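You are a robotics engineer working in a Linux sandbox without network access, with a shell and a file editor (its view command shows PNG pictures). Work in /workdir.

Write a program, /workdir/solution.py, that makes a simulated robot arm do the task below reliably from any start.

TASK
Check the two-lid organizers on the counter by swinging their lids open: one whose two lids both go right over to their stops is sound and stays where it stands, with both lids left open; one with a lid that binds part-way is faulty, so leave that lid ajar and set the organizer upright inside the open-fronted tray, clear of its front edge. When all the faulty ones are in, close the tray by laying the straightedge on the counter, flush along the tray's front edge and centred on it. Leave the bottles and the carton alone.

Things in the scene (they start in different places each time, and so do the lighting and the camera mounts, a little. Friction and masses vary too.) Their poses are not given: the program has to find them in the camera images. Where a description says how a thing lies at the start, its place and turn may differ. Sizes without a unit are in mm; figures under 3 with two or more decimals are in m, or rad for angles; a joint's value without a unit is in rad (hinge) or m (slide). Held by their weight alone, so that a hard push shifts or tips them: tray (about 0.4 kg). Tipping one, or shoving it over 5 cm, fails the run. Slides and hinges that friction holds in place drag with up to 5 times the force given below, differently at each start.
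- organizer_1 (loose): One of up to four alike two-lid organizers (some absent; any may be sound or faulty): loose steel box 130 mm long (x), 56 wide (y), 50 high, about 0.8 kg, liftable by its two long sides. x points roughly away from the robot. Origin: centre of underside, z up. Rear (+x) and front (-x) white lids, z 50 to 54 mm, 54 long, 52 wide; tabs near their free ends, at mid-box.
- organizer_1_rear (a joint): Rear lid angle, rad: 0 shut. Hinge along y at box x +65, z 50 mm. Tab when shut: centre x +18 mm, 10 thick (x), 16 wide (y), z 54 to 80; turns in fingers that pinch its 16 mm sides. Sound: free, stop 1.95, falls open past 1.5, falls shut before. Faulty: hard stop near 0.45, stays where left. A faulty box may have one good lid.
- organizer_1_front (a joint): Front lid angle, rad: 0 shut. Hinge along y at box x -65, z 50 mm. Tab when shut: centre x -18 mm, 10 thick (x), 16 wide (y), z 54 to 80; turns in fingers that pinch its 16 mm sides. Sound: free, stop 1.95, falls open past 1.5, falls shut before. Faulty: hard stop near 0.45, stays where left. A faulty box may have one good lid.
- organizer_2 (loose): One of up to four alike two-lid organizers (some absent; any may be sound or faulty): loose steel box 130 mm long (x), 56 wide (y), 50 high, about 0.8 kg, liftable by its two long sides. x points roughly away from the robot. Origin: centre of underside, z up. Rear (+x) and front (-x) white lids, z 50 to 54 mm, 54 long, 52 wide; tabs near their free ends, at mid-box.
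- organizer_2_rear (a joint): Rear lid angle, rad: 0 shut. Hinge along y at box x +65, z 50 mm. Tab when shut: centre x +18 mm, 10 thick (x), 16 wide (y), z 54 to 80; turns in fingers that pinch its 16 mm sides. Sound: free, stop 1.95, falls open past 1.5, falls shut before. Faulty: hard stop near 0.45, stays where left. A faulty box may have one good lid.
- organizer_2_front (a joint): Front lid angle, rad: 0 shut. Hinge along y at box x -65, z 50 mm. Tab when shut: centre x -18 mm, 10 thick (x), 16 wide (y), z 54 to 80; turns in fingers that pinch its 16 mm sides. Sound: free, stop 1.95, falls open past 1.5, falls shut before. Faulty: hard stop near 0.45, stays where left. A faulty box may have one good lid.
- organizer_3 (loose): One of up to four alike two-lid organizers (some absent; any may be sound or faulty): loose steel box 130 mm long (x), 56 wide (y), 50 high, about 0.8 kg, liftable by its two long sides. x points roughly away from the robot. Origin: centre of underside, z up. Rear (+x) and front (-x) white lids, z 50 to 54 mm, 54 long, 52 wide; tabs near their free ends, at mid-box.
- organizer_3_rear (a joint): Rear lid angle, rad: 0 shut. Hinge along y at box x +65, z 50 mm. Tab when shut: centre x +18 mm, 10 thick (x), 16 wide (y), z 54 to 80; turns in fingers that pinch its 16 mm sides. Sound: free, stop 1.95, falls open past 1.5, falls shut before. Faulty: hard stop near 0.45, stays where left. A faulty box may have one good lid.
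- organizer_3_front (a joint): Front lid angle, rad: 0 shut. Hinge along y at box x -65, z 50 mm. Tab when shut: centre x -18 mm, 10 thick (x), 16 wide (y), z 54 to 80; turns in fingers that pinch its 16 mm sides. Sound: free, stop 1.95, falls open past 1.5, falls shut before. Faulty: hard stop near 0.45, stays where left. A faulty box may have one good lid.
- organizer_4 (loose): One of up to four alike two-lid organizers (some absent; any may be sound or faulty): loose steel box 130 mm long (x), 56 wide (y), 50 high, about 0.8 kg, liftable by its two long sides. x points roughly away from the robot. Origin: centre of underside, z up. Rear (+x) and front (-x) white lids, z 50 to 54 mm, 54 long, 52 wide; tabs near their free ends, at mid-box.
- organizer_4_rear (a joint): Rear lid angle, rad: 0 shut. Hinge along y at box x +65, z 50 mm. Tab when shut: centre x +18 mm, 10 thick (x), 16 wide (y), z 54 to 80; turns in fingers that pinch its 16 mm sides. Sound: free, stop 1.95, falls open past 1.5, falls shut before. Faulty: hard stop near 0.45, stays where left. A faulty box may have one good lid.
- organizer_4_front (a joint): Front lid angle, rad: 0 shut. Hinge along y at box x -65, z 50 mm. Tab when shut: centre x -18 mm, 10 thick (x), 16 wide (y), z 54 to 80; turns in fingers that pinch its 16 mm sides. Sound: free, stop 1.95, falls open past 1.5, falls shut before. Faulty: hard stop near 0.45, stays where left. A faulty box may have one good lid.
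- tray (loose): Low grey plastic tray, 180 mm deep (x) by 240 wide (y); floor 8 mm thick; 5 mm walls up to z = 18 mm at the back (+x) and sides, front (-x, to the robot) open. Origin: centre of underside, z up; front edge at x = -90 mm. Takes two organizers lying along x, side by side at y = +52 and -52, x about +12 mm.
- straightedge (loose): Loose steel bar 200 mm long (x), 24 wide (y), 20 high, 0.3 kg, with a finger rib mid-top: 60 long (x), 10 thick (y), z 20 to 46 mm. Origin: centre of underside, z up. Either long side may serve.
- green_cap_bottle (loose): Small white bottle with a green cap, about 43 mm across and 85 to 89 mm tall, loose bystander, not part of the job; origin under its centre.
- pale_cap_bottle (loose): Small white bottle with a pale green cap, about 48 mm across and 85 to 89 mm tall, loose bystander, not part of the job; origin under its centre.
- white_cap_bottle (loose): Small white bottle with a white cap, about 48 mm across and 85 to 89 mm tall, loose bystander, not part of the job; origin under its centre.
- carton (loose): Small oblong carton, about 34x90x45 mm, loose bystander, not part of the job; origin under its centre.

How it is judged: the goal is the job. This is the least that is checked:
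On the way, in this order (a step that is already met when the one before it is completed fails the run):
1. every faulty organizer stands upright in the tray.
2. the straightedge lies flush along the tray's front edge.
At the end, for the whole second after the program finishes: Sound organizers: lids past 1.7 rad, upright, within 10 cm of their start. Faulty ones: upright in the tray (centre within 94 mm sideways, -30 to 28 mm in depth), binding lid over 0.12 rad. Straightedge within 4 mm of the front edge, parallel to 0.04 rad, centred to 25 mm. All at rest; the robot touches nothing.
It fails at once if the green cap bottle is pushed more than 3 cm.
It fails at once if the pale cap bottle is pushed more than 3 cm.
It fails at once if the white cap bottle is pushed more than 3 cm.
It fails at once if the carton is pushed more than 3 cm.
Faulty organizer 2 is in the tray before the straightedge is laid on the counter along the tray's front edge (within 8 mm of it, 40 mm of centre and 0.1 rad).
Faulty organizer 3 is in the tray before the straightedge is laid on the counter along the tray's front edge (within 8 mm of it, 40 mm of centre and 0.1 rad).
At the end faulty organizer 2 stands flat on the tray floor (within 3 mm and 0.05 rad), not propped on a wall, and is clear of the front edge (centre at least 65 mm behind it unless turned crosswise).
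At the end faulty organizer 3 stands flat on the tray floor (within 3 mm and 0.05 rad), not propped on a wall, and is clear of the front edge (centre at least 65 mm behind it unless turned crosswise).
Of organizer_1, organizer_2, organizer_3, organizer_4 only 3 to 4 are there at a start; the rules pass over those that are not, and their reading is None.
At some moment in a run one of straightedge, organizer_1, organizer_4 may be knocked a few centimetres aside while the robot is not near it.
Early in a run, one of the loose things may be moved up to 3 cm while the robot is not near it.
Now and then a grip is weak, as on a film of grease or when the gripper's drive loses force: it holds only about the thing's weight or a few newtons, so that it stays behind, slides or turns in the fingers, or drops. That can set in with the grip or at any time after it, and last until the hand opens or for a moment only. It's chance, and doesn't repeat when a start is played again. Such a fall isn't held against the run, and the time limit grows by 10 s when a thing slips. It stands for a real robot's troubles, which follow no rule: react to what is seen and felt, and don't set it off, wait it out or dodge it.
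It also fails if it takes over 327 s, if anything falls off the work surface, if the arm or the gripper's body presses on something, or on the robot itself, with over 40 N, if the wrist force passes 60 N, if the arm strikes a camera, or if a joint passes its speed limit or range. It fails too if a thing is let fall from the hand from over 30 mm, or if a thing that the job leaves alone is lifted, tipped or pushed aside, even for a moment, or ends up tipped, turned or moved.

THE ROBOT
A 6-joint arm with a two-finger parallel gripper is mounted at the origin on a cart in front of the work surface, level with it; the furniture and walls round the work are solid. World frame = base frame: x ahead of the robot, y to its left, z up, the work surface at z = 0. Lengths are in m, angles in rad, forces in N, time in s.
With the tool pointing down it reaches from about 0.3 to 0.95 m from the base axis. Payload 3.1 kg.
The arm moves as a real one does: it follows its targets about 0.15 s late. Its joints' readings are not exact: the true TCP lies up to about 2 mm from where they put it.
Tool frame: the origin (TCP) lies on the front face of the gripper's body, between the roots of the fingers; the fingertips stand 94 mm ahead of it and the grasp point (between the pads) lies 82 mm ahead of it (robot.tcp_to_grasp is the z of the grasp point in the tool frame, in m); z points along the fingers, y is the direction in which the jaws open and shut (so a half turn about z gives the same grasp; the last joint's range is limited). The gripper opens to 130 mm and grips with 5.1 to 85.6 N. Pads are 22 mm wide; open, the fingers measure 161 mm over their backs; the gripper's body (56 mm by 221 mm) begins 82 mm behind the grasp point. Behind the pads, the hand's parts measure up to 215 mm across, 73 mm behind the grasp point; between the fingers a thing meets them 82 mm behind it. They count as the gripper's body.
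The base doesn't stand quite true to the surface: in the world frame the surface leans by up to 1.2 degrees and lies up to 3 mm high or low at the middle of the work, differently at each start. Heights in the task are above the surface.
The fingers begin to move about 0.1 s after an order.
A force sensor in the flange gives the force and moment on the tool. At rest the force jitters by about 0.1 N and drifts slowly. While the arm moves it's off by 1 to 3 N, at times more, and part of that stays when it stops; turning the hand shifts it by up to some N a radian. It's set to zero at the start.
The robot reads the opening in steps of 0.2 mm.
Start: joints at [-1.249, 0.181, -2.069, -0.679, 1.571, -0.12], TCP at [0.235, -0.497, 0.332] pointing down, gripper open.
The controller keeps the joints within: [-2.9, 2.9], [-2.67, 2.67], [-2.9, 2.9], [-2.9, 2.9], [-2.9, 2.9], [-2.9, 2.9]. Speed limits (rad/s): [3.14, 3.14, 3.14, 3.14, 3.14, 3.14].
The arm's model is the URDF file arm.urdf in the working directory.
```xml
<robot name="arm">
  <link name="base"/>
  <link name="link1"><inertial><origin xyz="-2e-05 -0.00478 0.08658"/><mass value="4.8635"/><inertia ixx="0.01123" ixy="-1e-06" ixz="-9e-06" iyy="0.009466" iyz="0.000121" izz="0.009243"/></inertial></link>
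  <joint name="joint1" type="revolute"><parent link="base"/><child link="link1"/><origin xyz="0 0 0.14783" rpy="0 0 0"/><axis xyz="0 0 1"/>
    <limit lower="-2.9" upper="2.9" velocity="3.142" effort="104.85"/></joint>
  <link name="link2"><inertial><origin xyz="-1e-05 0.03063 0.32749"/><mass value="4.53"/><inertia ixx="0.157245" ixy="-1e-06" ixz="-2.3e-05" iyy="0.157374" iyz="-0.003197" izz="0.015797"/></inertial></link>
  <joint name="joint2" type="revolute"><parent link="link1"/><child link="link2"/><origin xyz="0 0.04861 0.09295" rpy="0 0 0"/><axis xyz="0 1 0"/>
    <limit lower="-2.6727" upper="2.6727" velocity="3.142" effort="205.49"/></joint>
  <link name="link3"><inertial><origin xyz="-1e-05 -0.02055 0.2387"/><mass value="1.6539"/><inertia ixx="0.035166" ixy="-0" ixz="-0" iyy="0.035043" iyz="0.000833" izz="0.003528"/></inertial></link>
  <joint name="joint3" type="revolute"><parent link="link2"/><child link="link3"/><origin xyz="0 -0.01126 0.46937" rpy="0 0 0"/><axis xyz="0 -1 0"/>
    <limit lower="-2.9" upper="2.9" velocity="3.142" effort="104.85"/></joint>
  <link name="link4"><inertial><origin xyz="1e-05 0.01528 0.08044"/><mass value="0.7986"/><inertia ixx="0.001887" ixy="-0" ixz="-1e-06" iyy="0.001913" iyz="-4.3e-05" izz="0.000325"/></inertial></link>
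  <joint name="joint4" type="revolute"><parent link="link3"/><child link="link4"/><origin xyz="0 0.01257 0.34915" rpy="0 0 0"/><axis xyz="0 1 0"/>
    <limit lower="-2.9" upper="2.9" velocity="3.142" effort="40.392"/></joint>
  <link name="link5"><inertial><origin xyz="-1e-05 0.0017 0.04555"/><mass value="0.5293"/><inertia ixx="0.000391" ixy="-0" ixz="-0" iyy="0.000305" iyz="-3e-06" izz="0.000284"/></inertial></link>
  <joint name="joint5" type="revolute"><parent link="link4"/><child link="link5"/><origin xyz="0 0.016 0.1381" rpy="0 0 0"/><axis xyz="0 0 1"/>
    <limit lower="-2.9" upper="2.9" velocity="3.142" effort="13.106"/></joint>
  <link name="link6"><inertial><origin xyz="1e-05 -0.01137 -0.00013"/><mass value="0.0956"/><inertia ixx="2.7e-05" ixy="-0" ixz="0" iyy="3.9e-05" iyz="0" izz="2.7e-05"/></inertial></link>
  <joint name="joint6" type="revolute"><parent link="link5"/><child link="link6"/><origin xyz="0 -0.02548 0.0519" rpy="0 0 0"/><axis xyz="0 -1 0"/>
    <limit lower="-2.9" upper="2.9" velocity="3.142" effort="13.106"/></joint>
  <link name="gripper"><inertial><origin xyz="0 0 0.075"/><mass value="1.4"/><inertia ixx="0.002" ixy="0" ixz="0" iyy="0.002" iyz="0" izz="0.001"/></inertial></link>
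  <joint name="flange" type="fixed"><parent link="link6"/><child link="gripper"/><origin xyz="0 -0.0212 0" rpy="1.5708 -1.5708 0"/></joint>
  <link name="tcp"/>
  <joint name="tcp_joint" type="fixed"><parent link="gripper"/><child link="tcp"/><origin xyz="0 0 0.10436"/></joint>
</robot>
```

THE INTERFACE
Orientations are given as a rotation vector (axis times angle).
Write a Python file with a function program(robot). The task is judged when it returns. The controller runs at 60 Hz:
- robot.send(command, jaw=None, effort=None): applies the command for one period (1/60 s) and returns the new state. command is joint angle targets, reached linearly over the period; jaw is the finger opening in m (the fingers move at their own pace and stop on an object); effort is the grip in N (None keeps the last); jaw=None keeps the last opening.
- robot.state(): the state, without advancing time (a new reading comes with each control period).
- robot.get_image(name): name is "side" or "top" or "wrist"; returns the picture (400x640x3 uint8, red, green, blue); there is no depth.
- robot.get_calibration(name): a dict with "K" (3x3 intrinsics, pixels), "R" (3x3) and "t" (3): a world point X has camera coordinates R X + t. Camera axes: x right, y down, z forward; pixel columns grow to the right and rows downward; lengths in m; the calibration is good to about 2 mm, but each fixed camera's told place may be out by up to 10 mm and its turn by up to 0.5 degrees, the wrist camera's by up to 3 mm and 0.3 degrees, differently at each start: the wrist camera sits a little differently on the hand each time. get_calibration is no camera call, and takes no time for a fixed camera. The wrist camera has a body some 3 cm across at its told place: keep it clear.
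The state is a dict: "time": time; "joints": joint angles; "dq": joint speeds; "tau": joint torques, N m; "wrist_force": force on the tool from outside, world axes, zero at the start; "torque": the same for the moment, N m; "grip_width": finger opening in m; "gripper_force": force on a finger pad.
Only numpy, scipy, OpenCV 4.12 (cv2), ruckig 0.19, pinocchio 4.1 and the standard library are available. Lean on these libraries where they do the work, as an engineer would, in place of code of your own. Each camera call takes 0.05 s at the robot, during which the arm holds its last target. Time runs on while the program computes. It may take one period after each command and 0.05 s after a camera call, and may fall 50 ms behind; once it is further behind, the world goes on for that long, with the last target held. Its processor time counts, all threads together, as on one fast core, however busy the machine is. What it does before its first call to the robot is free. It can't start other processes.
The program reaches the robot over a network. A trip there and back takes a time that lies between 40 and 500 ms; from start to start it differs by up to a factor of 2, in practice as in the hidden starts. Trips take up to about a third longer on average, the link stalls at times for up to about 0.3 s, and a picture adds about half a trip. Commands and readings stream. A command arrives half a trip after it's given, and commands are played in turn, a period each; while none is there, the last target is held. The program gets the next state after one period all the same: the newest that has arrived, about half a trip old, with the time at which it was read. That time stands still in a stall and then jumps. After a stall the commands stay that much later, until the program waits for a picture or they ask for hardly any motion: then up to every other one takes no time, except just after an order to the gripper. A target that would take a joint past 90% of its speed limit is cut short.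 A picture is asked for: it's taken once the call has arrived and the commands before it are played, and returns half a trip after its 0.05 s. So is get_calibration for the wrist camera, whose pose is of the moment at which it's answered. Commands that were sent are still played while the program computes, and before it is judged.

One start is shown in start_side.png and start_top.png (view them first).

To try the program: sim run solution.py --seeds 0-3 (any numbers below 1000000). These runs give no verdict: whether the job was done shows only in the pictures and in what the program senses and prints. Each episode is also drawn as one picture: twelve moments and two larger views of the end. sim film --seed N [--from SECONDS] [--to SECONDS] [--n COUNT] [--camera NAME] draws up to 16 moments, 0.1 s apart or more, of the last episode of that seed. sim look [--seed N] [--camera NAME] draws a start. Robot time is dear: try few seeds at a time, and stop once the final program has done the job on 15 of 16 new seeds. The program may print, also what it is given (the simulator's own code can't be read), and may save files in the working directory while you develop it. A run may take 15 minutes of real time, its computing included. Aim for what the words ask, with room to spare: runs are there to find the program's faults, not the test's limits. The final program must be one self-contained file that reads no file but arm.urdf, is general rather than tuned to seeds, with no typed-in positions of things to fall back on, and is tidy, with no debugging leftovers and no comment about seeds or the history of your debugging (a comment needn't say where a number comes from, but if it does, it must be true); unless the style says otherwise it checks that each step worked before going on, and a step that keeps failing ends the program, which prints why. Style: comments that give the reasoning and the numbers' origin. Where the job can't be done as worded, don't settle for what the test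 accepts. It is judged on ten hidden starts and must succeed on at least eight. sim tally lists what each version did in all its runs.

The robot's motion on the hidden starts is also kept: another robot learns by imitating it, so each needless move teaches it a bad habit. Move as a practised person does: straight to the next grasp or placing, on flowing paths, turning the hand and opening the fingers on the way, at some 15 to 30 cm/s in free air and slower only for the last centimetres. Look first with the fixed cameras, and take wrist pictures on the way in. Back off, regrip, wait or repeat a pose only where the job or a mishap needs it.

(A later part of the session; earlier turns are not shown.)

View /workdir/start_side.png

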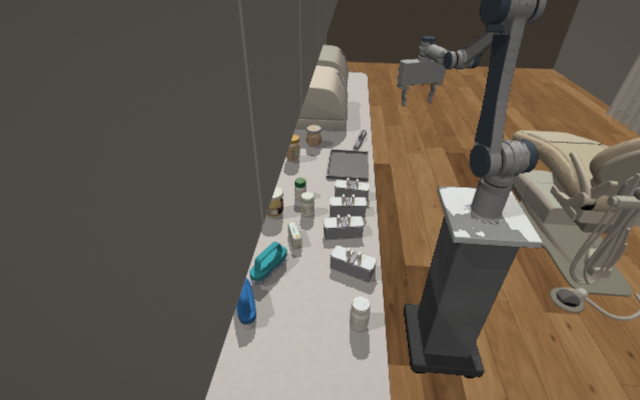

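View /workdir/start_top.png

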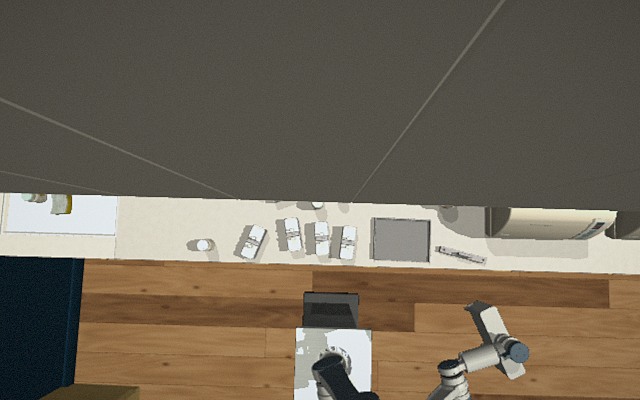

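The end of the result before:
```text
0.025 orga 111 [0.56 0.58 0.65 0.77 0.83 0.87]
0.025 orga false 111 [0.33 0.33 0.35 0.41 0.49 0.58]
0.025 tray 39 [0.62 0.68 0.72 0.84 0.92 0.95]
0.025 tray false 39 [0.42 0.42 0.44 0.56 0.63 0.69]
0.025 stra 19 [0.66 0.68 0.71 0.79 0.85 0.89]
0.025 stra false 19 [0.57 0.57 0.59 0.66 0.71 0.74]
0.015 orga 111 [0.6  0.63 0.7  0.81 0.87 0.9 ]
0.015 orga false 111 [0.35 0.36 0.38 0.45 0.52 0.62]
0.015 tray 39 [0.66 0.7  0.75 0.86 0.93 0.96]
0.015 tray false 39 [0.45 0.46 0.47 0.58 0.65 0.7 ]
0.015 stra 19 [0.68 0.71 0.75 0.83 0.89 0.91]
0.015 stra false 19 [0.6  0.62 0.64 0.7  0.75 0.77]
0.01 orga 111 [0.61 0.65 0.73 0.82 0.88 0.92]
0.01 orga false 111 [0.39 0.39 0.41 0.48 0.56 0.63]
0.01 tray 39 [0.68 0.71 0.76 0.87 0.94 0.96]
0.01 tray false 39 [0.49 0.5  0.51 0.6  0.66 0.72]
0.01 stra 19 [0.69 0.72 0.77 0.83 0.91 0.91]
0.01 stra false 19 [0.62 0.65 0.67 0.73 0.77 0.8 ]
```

```bash
cd /workdir && wc -l src.py && sed -n 1,560p src.py
```

```bash
cd /workdir && sed -n 560,1200p src.py
```

```text
1132 src.py
"""Check the two-lid organizers, set the faulty ones in the tray and close it with the straightedge.

Seeing: every thing is a few cuboids whose edges are matched to the pictures. The fixed cameras
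say roughly where things are; a wrist picture on the way in to each grasp or placing says exactly.
Testing a lid: its tab is pinched lightly and led round the hinge; a binding lid is felt at the wrist.
Checking: after each step a wrist picture shows what came of it, and what is missing is done again.

Lengths are in m, except where multiplied by MM. Sizes of things are those of the task's text
unless a comment says otherwise. A hand pose is (x, y, z, yaw) of the grasp point, fingers down.
"""
import itertools
from dataclasses import dataclass, field, replace

import cv2
import numpy as np
import pinocchio as pin
import ruckig
from scipy.ndimage import maximum_filter

MM = 1e-3
DT = 1 / 60


class Failed(Exception):
    """A step that cannot be done; it ends the program."""


def pose_at(x, y, z, yaw=0.0):
    return pin.SE3(pin.rpy.rpyToMatrix(0.0, 0.0, float(yaw)), np.array([x, y, z], float))


def yaw_of(pose):
    return np.arctan2(pose.rotation[1, 0], pose.rotation[0, 0])


def lean_of(pose):
    return np.arccos(min(pose.rotation[2, 2], 1.0))


def wrap(angle, period=2 * np.pi):
    return (angle + period / 2) % period - period / 2


def transform(pose, points):
    return np.asarray(points) @ pose.rotation.T + pose.translation


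def grid(*axes):
    return np.stack(np.meshgrid(*axes, indexing='ij'), -1).reshape(-1, len(axes))


def spread(reach, step):
    return np.arange(-round(reach / step), round(reach / step) + 1) * step


# ---------------------------------------------------------------------------------- shapes

@dataclass
class Block:
    """A cuboid of a thing. A plate is so thin that only its top face's edges are looked for."""
    pose: pin.SE3
    half: np.ndarray
    plate: bool = False

    def corners(self):
        return transform(self.pose, grid(*[(-h, h) for h in self.half]))


def block(x, y, z, plate=False):
    """A block from its extents in mm."""
    low, high = np.array([x, y, z]).T * MM
    return Block(pose_at(*(low + high) / 2), (high - low) / 2, plate)


def placed(blocks, pose):
    return [Block(pose * b.pose, b.half, b.plate) for b in blocks]


FRONT, REAR = -1, 1
SHUT, BINDS_AT, OPEN = 0.0, 0.45, 1.95


def lid_frame(end, angle):
    """Frame on a lid's hinge, in the organizer: x runs along the lid to its tab, z out of its top."""
    hinge = pose_at(end * 65 * MM, 0, 50 * MM, np.pi * (end == REAR))
    return hinge * pin.SE3(pin.rpy.rpyToMatrix(0.0, -float(angle), 0.0), np.zeros(3))


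def lid_shape(end, angle):
    # As wrist pictures show it: the hinge barrel stands 2.5 mm proud, the tab's corners are rounded.
    return placed([block((-2.5, 54.8), (-26, 26), (0, 4), plate=angle < 1),
                   block((42.3, 51.7), (-7.7, 7.7), (4, 29.5))], lid_frame(end, angle))


# The strip between the lids was measured in wrist pictures too.
ORGANIZER = [block((-65, 65), (-28, 28), (0, 50)), block((-8, 8), (-25, 25), (50, 53), plate=True)]
TRAY = [block((-90, 85), (-115, 115), (0, 8)), block((85, 90), (-120, 120), (0, 18)),
        block((-90, 85), (115, 120), (0, 18)), block((-90, 85), (-120, -115), (0, 18))]
STRAIGHTEDGE = [block((-100, 100), (-12, 12), (0, 20)), block((-30, 30), (-5, 5), (20, 45.5))]


@dataclass(eq=False)
class Thing:
    name: str
    body: list
    pose: pin.SE3 = None
    lids: dict = field(default_factory=dict)    # angle of each lid, by its end
    propped: bool = False                       # lying on something after a fall

    def shape(self):
        return self.body + [b for end, angle in self.lids.items() for b in lid_shape(end, angle)]


@dataclass
class Outline:
    """Short straight pieces of a thing's edges, in its own frame. `bright` points from each
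    piece to the side that should be the brighter one, and is zero where that is not known."""
    start: np.ndarray
    stop: np.ndarray
    bright: np.ndarray


def hidden_by(blocks, points, eye):
    """Which points have one of the blocks between them and the eye (slab test)."""
    if not blocks:
        return np.zeros(len(points), bool)
    rotations = np.array([b.pose.rotation for b in blocks])
    centres = np.array([b.pose.translation for b in blocks])[:, None]
    half = np.array([b.half for b in blocks])[:, None] - 0.3 * MM    # spares a block's own near edges
    origin, ray = (points - centres) @ rotations, (eye - points) @ rotations + 1e-9
    t0, t1 = (-half - origin) / ray, (half - origin) / ray
    enter, leave = np.minimum(t0, t1).max(2), np.maximum(t0, t1).min(2)
    return ((enter < leave) & (leave > 0) & (enter < 1)).any(0)


def outline(blocks, pose, view, others=(), piece_px=9):
    """The edges of a thing at `pose` that face the view; `others` are world blocks that may hide them."""
    eye = pose.actInv(view.camera.translation)
    step = piece_px * np.linalg.norm(eye) / view.K[0, 0]
    start, stop, bright = [], [], []
    for b in blocks:
        axes, centre = b.pose.rotation.T, b.pose.translation
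        local_eye, rise = b.pose.actInv(eye), (pose.rotation @ axes.T)[2]
        for k, si, sj in itertools.product(range(3), (-1, 1), (-1, 1)):
            i, j = (k + 1) % 3, (k + 2) % 3
            faces = [(s * rise[n], -t * axes[m]) for n, s, m, t in ((i, si, j, sj), (j, sj, i, si))
                     if s * local_eye[n] > b.half[n]]
            if not faces or (b.plate and (2, 1) not in ((i, si), (j, sj))):
                continue
            # Light comes from above: a face that looks up is brighter than an upright one next
            # to it, and an upright face is darker than what shows beyond it.
            up, inward = max(faces, key=lambda face: face[0])
            side = inward * (len(faces) == 2 or b.plate) if up > 0.7 else -inward * (len(faces) == 1)
            count = max(1, round(2 * b.half[k] / step))
            along = (np.arange(count + 1) * 2 / count - 1) * 0.95 * b.half[k]
            ends = centre + si * b.half[i] * axes[i] + sj * b.half[j] * axes[j] + along[:, None] * axes[k]
            start.append(ends[:-1])
            stop.append(ends[1:])
            bright += [side] * count
    start, stop, bright = np.vstack(start), np.vstack(stop), np.array(bright)
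    middle = (start + stop) / 2
    span = view.project(transform(pose, stop)) - view.project(transform(pose, start))
    keep = (np.linalg.norm(span, axis=1) > 0.25 * piece_px) & ~hidden_by(blocks, middle, eye)
    keep &= ~hidden_by(others, transform(pose, middle), view.camera.translation)
    return Outline(start[keep], stop[keep], bright[keep])


def hand_outline(jaw):
    """The open hand's silhouette in the tool frame. The figures (mm) were fitted to wrist
    pictures at three openings, with the fingertips held near their stated 94 mm."""
    half = jaw / MM / 2
    lines = [((22.3, -half / 2, 0), (22.3, half / 2, 0), 6)]
    for side in (-1, 1):
        back, pad = ([(x, side * (half + out), z) for x, out, z in corners] for corners in (
            [(10.8, 2, 93.8), (10.8, 10.1, 93.8), (10.8, 10.1, 65.3), (10.8, 17.3, 45.9), (10.8, 17.3, 36)],
            [(9.9, 0.4, 93.8), (-9.9, 0.4, 93.8), (-9.9, 0.4, 76)]))
        lines += [*zip(back, back[1:], (2, 3, 4, 2)), *zip(pad, pad[1:], (3, 2))]
    ends = [(np.array(a) + np.outer(np.linspace(0.1, 0.9, n + 1), np.subtract(b, a))) * MM for a, b, n in lines]
    start, stop = np.vstack([e[:-1] for e in ends]), np.vstack([e[1:] for e in ends])
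    return Outline(start, stop, np.zeros_like(start))


def hand_cover(jaw):
    """Convex point sets in the tool frame that cover the hand's body and fingers in a wrist picture."""
    fingers = [grid((-11, 12), side * (jaw / MM / 2 + np.array(outs)), zs) * MM for side in (-1, 1)
               for outs, zs in (((-1, 11), (95, 60)), ((0, 18), (55, 10)))]
    return [grid((26, -60), (-140, 140), (0,)) * MM] + fingers


# ---------------------------------------------------------------------------------- pictures

DIRECTIONS = 16
UNSEEN = 0.25    # edge score of a place that the camera cannot see: between blank and edge


class View:
    """A picture with its camera's pose. `covered` are convex point sets that block the sight."""

    def __init__(self, image, K, camera, covered=()):
        self.K, self.camera = np.asarray(K), camera
        self.image = image.astype(np.float32)
        self.valid = np.zeros(image.shape[:2], np.uint8)
        self.valid[2:-2, 2:-2] = 1
        for points in covered:
            cv2.fillConvexPoly(self.valid, cv2.convexHull(self.project(points).astype(np.int32)), 0)
        self.valid = cv2.erode(self.valid, np.ones((3, 3), np.uint8))
        self.blur = 2.0 if camera.translation[2] < 0.6 else 0.8    # px; a search step spans more of them from near
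        self._maps = {}

    def project(self, points):
        p = transform(self.camera.inverse(), points) @ self.K.T
        return p[..., :2] / p[..., 2:]

    def sees(self, pixels):
        u, v = np.round(pixels).astype(int).T
        height, width = self.valid.shape
        return self.valid[np.clip(v, 0, height - 1), np.clip(u, 0, width - 1)] > 0

    def edge_maps(self, blur):
        """Scores 0..1 for an edge that brightens in each direction, then for edges of either sign.
        Gradients of the logarithm keep an edge as strong in the hand's shadow as in the light."""
        if blur not in self._maps:
            log = np.log(cv2.cvtColor(self.image, cv2.COLOR_RGB2GRAY) + 20)
            gx, gy = (cv2.Sobel(log, cv2.CV_32F, *d, scale=1 / 8) for d in ((1, 0), (0, 1)))
            half, blind, signed = DIRECTIONS // 2, self.valid == 0, []
            for angle in np.arange(DIRECTIONS) * np.pi / half:
                c, s = float(np.cos(angle)), float(np.sin(angle))
                g = np.maximum(c * gx + s * gy - 1.5 * np.abs(c * gy - s * gx) - 0.003, 0)
                g = cv2.GaussianBlur(g / (g + 0.015), (0, 0), blur) * (0.6 + 0.4 * blur)
                g[blind] = UNSEEN
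                signed.append(g)
            either = [np.maximum(a, b) for a, b in zip(signed[:half], signed[half:])]
            self._maps[blur] = np.array([cv2.addWeighted(g, 0.7, either[k % half], 0.3, 0)
                                         for k, g in enumerate(signed)] + either)
        return self._maps[blur]

    def pieces(self, edges, pose):
        """Pixel ends and normals of an outline; normals point to the bright side if it is known."""
        a, b = self.project(transform(pose, edges.start)), self.project(transform(pose, edges.stop))
        normal = (b - a)[:, ::-1] * [-1, 1]
        normal /= np.linalg.norm(normal, axis=1, keepdims=True)
        toward = self.project(transform(pose, edges.start + MM * edges.bright)) - a
        normal[(toward * normal).sum(1) < 0] *= -1
        return a, b, normal, edges.bright.any(1)

    def scan(self, edges, pose, shifts, blur):
        """Mean edge score of an outline at `pose` moved by each of the world `shifts`."""
        maps = self.edge_maps(blur)
        _, _, normal, signed = self.pieces(edges, pose)
        layer = np.round(np.arctan2(normal[:, 1], normal[:, 0]) * DIRECTIONS / (2 * np.pi)).astype(np.int32)
        layer = np.where(signed, layer % DIRECTIONS, DIRECTIONS + layer % (DIRECTIONS // 2))
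        base = transform(self.camera.inverse() * pose, (edges.start + edges.stop) / 2) @ self.K.T
        moved = shifts @ self.camera.rotation @ self.K.T
        x, y, z = (np.add.outer(moved[:, k].astype('f4'), base[:, k].astype('f4')) for k in range(3))
        _, height, width = maps.shape
        u = np.clip(x / z + 0.5, 0, width - 1).astype(np.int32)
        v = np.clip(y / z + 0.5, 0, height - 1).astype(np.int32)
        return maps.take((layer * height + v) * width + u).sum(1) / max(len(layer), 1)

    def match(self, edges, pose, reach):
        """Look across each piece for the picture's edge, within about `reach` pixels.
        Returns the pieces' normals, offsets in pixels, strengths 0..1, and which are in sight."""
        a, b, normal, signed = self.pieces(edges, pose)
        across = spread(np.ceil(2 * reach) + 1, 0.5)
        line = a[:, None] + (b - a)[:, None] * np.linspace(0, 1, 7)[:, None]
        samples = (line[:, None] + normal[:, None, None] * across[:, None, None]).reshape(len(a), -1, 2)
        profile = cv2.remap(self.image, samples.astype('f4'), None, cv2.INTER_CUBIC,
                            borderMode=cv2.BORDER_REPLICATE).reshape(len(a), len(across), -1, 3).mean(2)
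        rise = (profile[:, 2:] - profile[:, :-2]) / (profile.mean((1, 2))[:, None, None] + 20)
        slope = np.sqrt((rise ** 2).mean(2))
        left, centre, right = slope[:, :-2], slope[:, 1:-1], slope[:, 2:]
        offset = across[2:-2] + 0.25 * (left - right) / np.minimum(left - 2 * centre + right, -1e-6)
        strength = centre ** 2 / (centre ** 2 + 0.025 ** 2) * ((centre >= left) & (centre > right))
        strength *= np.where(signed[:, None] & (rise.mean(2)[:, 1:-1] < 0), 0.3, 1)
        best = np.arange(len(a)), (strength * np.exp(-0.5 * (offset / reach) ** 2)).argmax(1)
        seen = self.sees(a) & self.sees(b)
        return normal, np.clip(offset[best], -9, 9), strength[best] * seen, seen

    def support(self, edges, pose):
        """How much of an outline lies on the picture's edges, 0..1. Pieces out of sight count
        as blank once they are more than half, so that a glimpse is not taken for a find."""
        if not len(edges.start):
            return 0.0
        _, offset, strength, seen = self.match(edges, pose, 1.0)
        return (strength * np.exp(-0.5 * offset ** 2)).sum() / max(seen.sum(), len(seen) / 2)

    def fit(self, edges, pose, prior, sigma, reaches, pivot=np.zeros(3)):
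        """Pull an outline onto the picture's edges (robust Gauss-Newton, a step for each reach).
        `sigma` says how far the thing's point `pivot` may shift from `prior`, and how far it may turn."""
        if not len(edges.start):
            return pose
        stiffness = np.diag(1 / np.square(sigma))
        for reach in reaches:
            normal, offset, strength, _ = self.match(edges, pose, reach)
            points = transform(pose, (edges.start + edges.stop) / 2)
            pixels, centre = self.project(points), pose.act(pivot)
            pull = np.column_stack([((self.project(points + 1e-5 * axis) - pixels) * normal).sum(1) / 1e-5
                                    for axis in np.eye(3)])
            J = np.hstack([pull, np.cross(points - centre, pull)])
            weight = strength / (1 + (offset / (0.7 * reach)) ** 2) ** 2 / 0.7 ** 2
            off = np.r_[centre - prior.act(pivot), pin.log3(pose.rotation @ prior.rotation.T)]
            step = np.linalg.solve(J.T @ (weight[:, None] * J) + stiffness,
                                   J.T @ (weight * offset) - stiffness @ off)
            rotation = pin.exp3(step[3:]) @ pose.rotation
            pose = pin.SE3(rotation, centre + step[:3] - rotation @ pivot)
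        return pose


def camera_pose(calibration):
    return pin.SE3(np.array(calibration['R']), np.array(calibration['t'])).inverse()


def calibrate_mount(image, K, mount, jaw):
    """The wrist camera's true pose on the hand, from where the fingers show in its picture.
    The told pose is up to 3 mm out, which is too much for pinching a tab without shoving the box."""
    view, edges = View(image, K, mount), hand_outline(jaw)
    usual = pose_at(0, 0, -2 * MM)    # on average the fingers showed 2 mm nearer than told
    shifts = grid(spread(4 * MM, 0.4 * MM), spread(4 * MM, 0.5 * MM), spread(4 * MM, MM))
    tool = pose_at(*shifts[view.scan(edges, usual, shifts, 1.0).argmax()]) * usual
    tool = view.fit(edges, tool, usual, [2 * MM] * 3 + [0.002] * 3, (1.5, 1.5, 1, 1, 1), mount.translation)
    return (tool if view.support(edges, tool) > 0.6 else usual).inverse() * mount


SURVEY_STEP = 6 * MM
SURVEY_X = np.arange(0.44, 0.76, SURVEY_STEP)    # the stretch of counter that the arm can work on
SURVEY_Y = np.arange(-0.62, 0.62, SURVEY_STEP)


def survey(views, blocks, yaws, count, taken=()):
    """The `count` likeliest poses of a shape anywhere on the counter, clear of the `taken`
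    footprints. The first view leads; the others may disagree with it by their calibration errors."""
    scores = np.zeros((len(views), len(yaws), len(SURVEY_X), len(SURVEY_Y)), 'f4')
    for columns in np.array_split(np.arange(len(SURVEY_Y)), 4):    # the visible faces change along y
        centre = np.array([SURVEY_X.mean(), SURVEY_Y[columns].mean(), 0])
        shifts = grid(SURVEY_X, SURVEY_Y[columns], [0.0]) - centre
        for (v, view), (k, yaw) in itertools.product(enumerate(views), enumerate(yaws)):
            pose = pose_at(*centre, yaw)
            found = view.scan(outline(blocks, pose, view, piece_px=7), pose, shifts, view.blur)
            scores[v, k][:, columns] = found.reshape(len(SURVEY_X), -1)
    slack = 4    # cells; 10 mm and 0.5 degrees of a camera's error make about 24 mm on the counter
    total = scores[0] + maximum_filter(scores[1:], (1, 1, 2 * slack + 1, 2 * slack + 1)).sum(0)
    cells = grid(SURVEY_X, SURVEY_Y, [0.0])

    def rule_out(pose, half):
        total[:, (np.abs(transform(pose.inverse(), cells)[:, :2]) < half).all(1).reshape(total.shape[1:])] = 0

    for footprint in taken:
        rule_out(*footprint)
    result = []
    for _ in range(count):
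        k, i, j = np.unravel_index(total.argmax(), total.shape)
        rows, columns = slice(max(i - slack, 0), i + slack + 1), slice(max(j - slack, 0), j + slack + 1)
        second = scores[1, k, rows, columns]
        m, n = np.unravel_index(second.argmax(), second.shape)
        pose = pose_at((SURVEY_X[i] + SURVEY_X[rows][m]) / 2, (SURVEY_Y[j] + SURVEY_Y[columns][n]) / 2, 0, yaws[k])
        result.append(pose)
        rule_out(pose, (0.11, 0.055))
    return result


class Counter:
    """The leaning work surface, learnt from the heights at which things are seen to stand."""

    NOISE = 1.5 * MM    # of a height judged from one wrist picture

    def __init__(self):
        self.information = np.diag(1 / np.square([3 * MM, 0.012, 0.012]))    # the task's bounds, as spreads
        self.evidence = np.zeros(3)

    @staticmethod
    def _row(x, y):
        return np.array([1, x - SURVEY_X.mean(), y])

    def add(self, point):
        row = self._row(*point[:2])
        self.information += np.outer(row, row) / self.NOISE ** 2
        self.evidence += row * point[2] / self.NOISE ** 2

    def doubt(self, pose):
        """How far from this plane a picture may put the underside of a thing at `pose` (one sigma)."""
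        row = self._row(*pose.translation[:2])
        return np.sqrt(row @ np.linalg.solve(self.information, row) + self.NOISE ** 2)

    def rest(self, pose, height=0.0):
        """The pose of a thing standing level, `height` above the counter, at the place and turn of `pose`."""
        plane = np.linalg.solve(self.information, self.evidence)
        x, y, _ = pose.translation
        lean = pin.exp3(np.array([plane[2], -plane[1], 0.0]))
        return pin.SE3(lean @ pose_at(0, 0, 0, yaw_of(pose)).rotation,
                       np.array([x, y, self._row(x, y) @ plane + height]))


def locate(view, thing, guess, others, reach, turn, doubt=5 * MM):
    """Search a picture for a thing within `reach` and `turn` of `guess`, whose height is good to
    about `doubt`; returns (support, pose). A propped thing may also lean."""
    blocks = thing.shape()
    hiding = [b for other in others for b in placed(other.shape(), other.pose)]
    shifts = grid(spread(reach, 3 * MM), spread(reach, 3 * MM), [0.0])
    for other in others:    # two things alike cannot stand in one place
        if other.body is thing.body:
            apart = np.abs(transform(other.pose.inverse(), guess.translation + shifts))
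            shifts = shifts[(apart[:, 0] > 0.09) | (apart[:, 1] > 0.04) | (np.abs(shifts).max(1) < MM)]
    turns = spread(turn, 4.5 * MM / max(np.linalg.norm(b.half[:2]) for b in blocks))
    poses = [guess * pose_at(0, 0, 0, angle) for angle in turns]
    scores = np.array([view.scan(outline(blocks, pose, view), pose, shifts, view.blur) for pose in poses])
    starts = []
    for _ in range(3):    # the best few distinct peaks
        k, n = np.unravel_index(scores.argmax(), scores.shape)
        starts.append(pose_at(*shifts[n]) * poses[k])
        scores[max(k - 1, 0):k + 2, np.abs(shifts - shifts[n]).max(1) < 4 * MM] = 0
    lean = 0.3 if thing.propped else 0.008
    reaches = ((5, 4, 3) if thing.propped else ()) + (2.5, 2, 1.4, 1, 1, 1)
    found = []
    for start in starts:
        edges = outline(blocks, start, view, hiding)
        ray = start.translation - view.camera.translation
        # Thin parallel edges make false fits a few mm nearer or farther, so start at three depths.
        for rise in (-doubt, 0, doubt) if doubt > MM else (0,):
            pose = view.fit(edges, pose_at(*ray * rise / ray[2]) * start, start,
                            [1, 1, doubt, lean, lean, 1], reaches)
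            surprise = (pose.translation[2] - guess.translation[2]) / max(doubt, MM)
            found.append((view.support(edges, pose) - 0.01 * surprise ** 2, pose))
    return max(found, key=lambda fit: fit[0])


def lid_angle(view, box, end):
    """The angle at which a lid best matches the picture: shut, ajar or at its stop.
    Only edges parallel to the hinge count, since the others slide along themselves as it turns."""
    body, supports = placed(box.body, box.pose), {}
    for angle in [SHUT, *np.arange(0.1, 0.61, 0.025), OPEN]:
        edges = outline(lid_shape(end, angle), box.pose, view, body, piece_px=6)
        step = np.abs(edges.stop - edges.start)
        off_hinge = np.linalg.norm(edges.start[:, ::2] - lid_frame(end, 0).translation[::2], axis=1) > 0.02
        keep = (step[:, 1] > step[:, 0] + step[:, 2]) & off_hinge
        supports[angle] = view.support(Outline(edges.start[keep], edges.stop[keep], edges.bright[keep]), box.pose)
    print('   lid', end, np.round(np.array(list(supports.values())) * 100).astype(int))  #DEV
    # The tab's faces look alike from above, so the angle that was felt or last seen gets a head start.
    return float(max(supports, key=lambda angle: supports[angle] + 0.2 * (abs(angle - box.lids[end]) < 0.18)))


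# ---------------------------------------------------------------------------------- the arm

FAST, SLOW, CREEP = 0.27, 0.06, 0.015    # m/s: in free air, over the last centimetres, into contact
ACCELERATION, JERK = 0.9, 6.0
TURN_RADIUS = 0.17    # a turn counts as a path of this radius, which keeps it under 1.6 rad/s


@dataclass
class Leg:
    """A straight stretch of a move. It sets off while the one before is braking, by the share `blend`."""
    goal: np.ndarray
    speed: float = FAST
    blend: float = 1.0


def hand_pose(frame, x=0.0, y=0.0, z=0.0, turn=0.0):
    """The hand pose at a point of a thing's frame, turned with the thing."""
    return np.append(frame.act(np.array([x, y, z])), yaw_of(frame) + turn)


def raised(pose, height):
    return pose + [0, 0, height, 0]


def rest_to_rest(length, speed):
    """Share of a path covered at each period, and the number of periods that speeding up takes."""
    request, trajectory = ruckig.InputParameter(1), ruckig.Trajectory(1)
    request.target_position = [length]
    request.max_velocity, request.max_acceleration, request.max_jerk = [speed], [ACCELERATION], [JERK]
    ruckig.Ruckig(1).calculate(request, trajectory)
    samples = [trajectory.at_time(t) for t in np.arange(DT, trajectory.duration + DT, DT)]
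    share, rate = (np.array([s[k][0] for s in samples]) for k in (0, 1))
    return share / length, int(np.argmax(rate > 0.97 * rate.max())) + 1


class Arm:
    """Moves the hand, always pointing down, and takes its pictures."""

    def __init__(self, robot):
        self.robot, self.state = robot, robot.state()
        self.model = pin.buildModelFromUrdf('arm.urdf')
        self.data, self.tcp = self.model.createData(), self.model.getFrameId('tcp')
        self.q = np.array(self.state['joints'])
        self.target = self.halted_at = self.measured()
        self.jaw = self.effort = None
        self.lifts = [self.state['wrist_force'][2]]
        calibration = robot.get_calibration('wrist')
        image = robot.get_image('wrist')
        self.K = calibration['K']
        told = self.tool(self.q).inverse() * camera_pose(calibration)
        self.mount = calibrate_mount(image, self.K, told, self.state['grip_width'])
        self.view = self.view_of(image)    # the latest wrist picture

    def tool(self, q):
        pin.framesForwardKinematics(self.model, self.data, np.asarray(q))
        return self.data.oMf[self.tcp].copy()

    def measured(self):
        return hand_pose(self.tool(self.state['joints']), z=self.robot.tcp_to_grasp)

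    def upward_force(self, readings):
        """Mean of the last few readings; of the sensor's axes the vertical one wanders least."""
        return np.mean(self.lifts[-readings:])

    def send(self, pose):
        """Command a hand pose for one period; Newton steps from the last joints keep the arm's posture."""
        x, y, z, yaw = pose
        goal = pose_at(x, y, z + self.robot.tcp_to_grasp, yaw) * pin.SE3(np.diag([1.0, -1, -1]), np.zeros(3))
        for _ in range(3):
            error = pin.log6(self.tool(self.q).actInv(goal)).vector
            self.q = self.q + np.linalg.solve(pin.computeFrameJacobian(self.model, self.data, self.q, self.tcp), error)
        self.target = np.array(pose)
        self.state = self.robot.send(self.q, jaw=self.jaw, effort=self.effort)
        self.lifts.append(self.state['wrist_force'][2])

    def hold(self, seconds, until=lambda: False):
        for _ in range(round(seconds / DT)):
            if until():
                return True
            self.send(self.target)
        return until()

    def move(self, *legs, until=lambda: False):
        """Run the legs as one flowing path by adding up their overlapping motions.
        If `until` comes true on the way, note where, brake and return True."""
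        origin, parts, end, ramp = self.target, [], 0, 0
        for leg in legs:
            step = leg.goal - origin
            length = max(np.linalg.norm(step[:3]), TURN_RADIUS * abs(step[3]))
            if length > 0.1 * MM:
                share, new_ramp = rest_to_rest(length, leg.speed)
                begin = end - round(leg.blend * min(ramp, new_ramp))
                parts.append((begin, share, step))
                origin, end, ramp = leg.goal, begin + len(share), new_ramp
        path = np.tile(self.target, (end, 1))
        for begin, share, step in parts:
            path[begin:] += np.outer(np.pad(share, (0, end - begin - len(share)), 'edge'), step)
        for pose in path:
            rate = pose - self.target
            self.send(pose)
            if until():
                self.halted_at = self.measured()
                periods = int(np.linalg.norm(rate[:3]) / DT ** 2 / (2 * ACCELERATION))
                for k in range(periods, 0, -1):
                    self.send(self.target + rate * k / (periods + 1))
                return True
        return False

    def settle(self, until=lambda: False):
        """Wait for the readings to catch up with the last command; True if `until` comes true first."""
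        self.hold(1.0, lambda: until() or np.linalg.norm((self.measured() - self.target)[:3]) < 0.4 * MM)
        self.halted_at = self.measured()
        return until()

    def grip(self, width, effort):
        """Close on something `width` wide; True if it is there."""
        self.jaw, self.effort = max(width - 12 * MM, 0.0), effort
        self.hold(1.5, lambda: self.state['grip_width'] < width + 1.5 * MM
                  and (self.state['gripper_force'] > 1.0 or not self.holds(width)))
        return self.holds(width)
```

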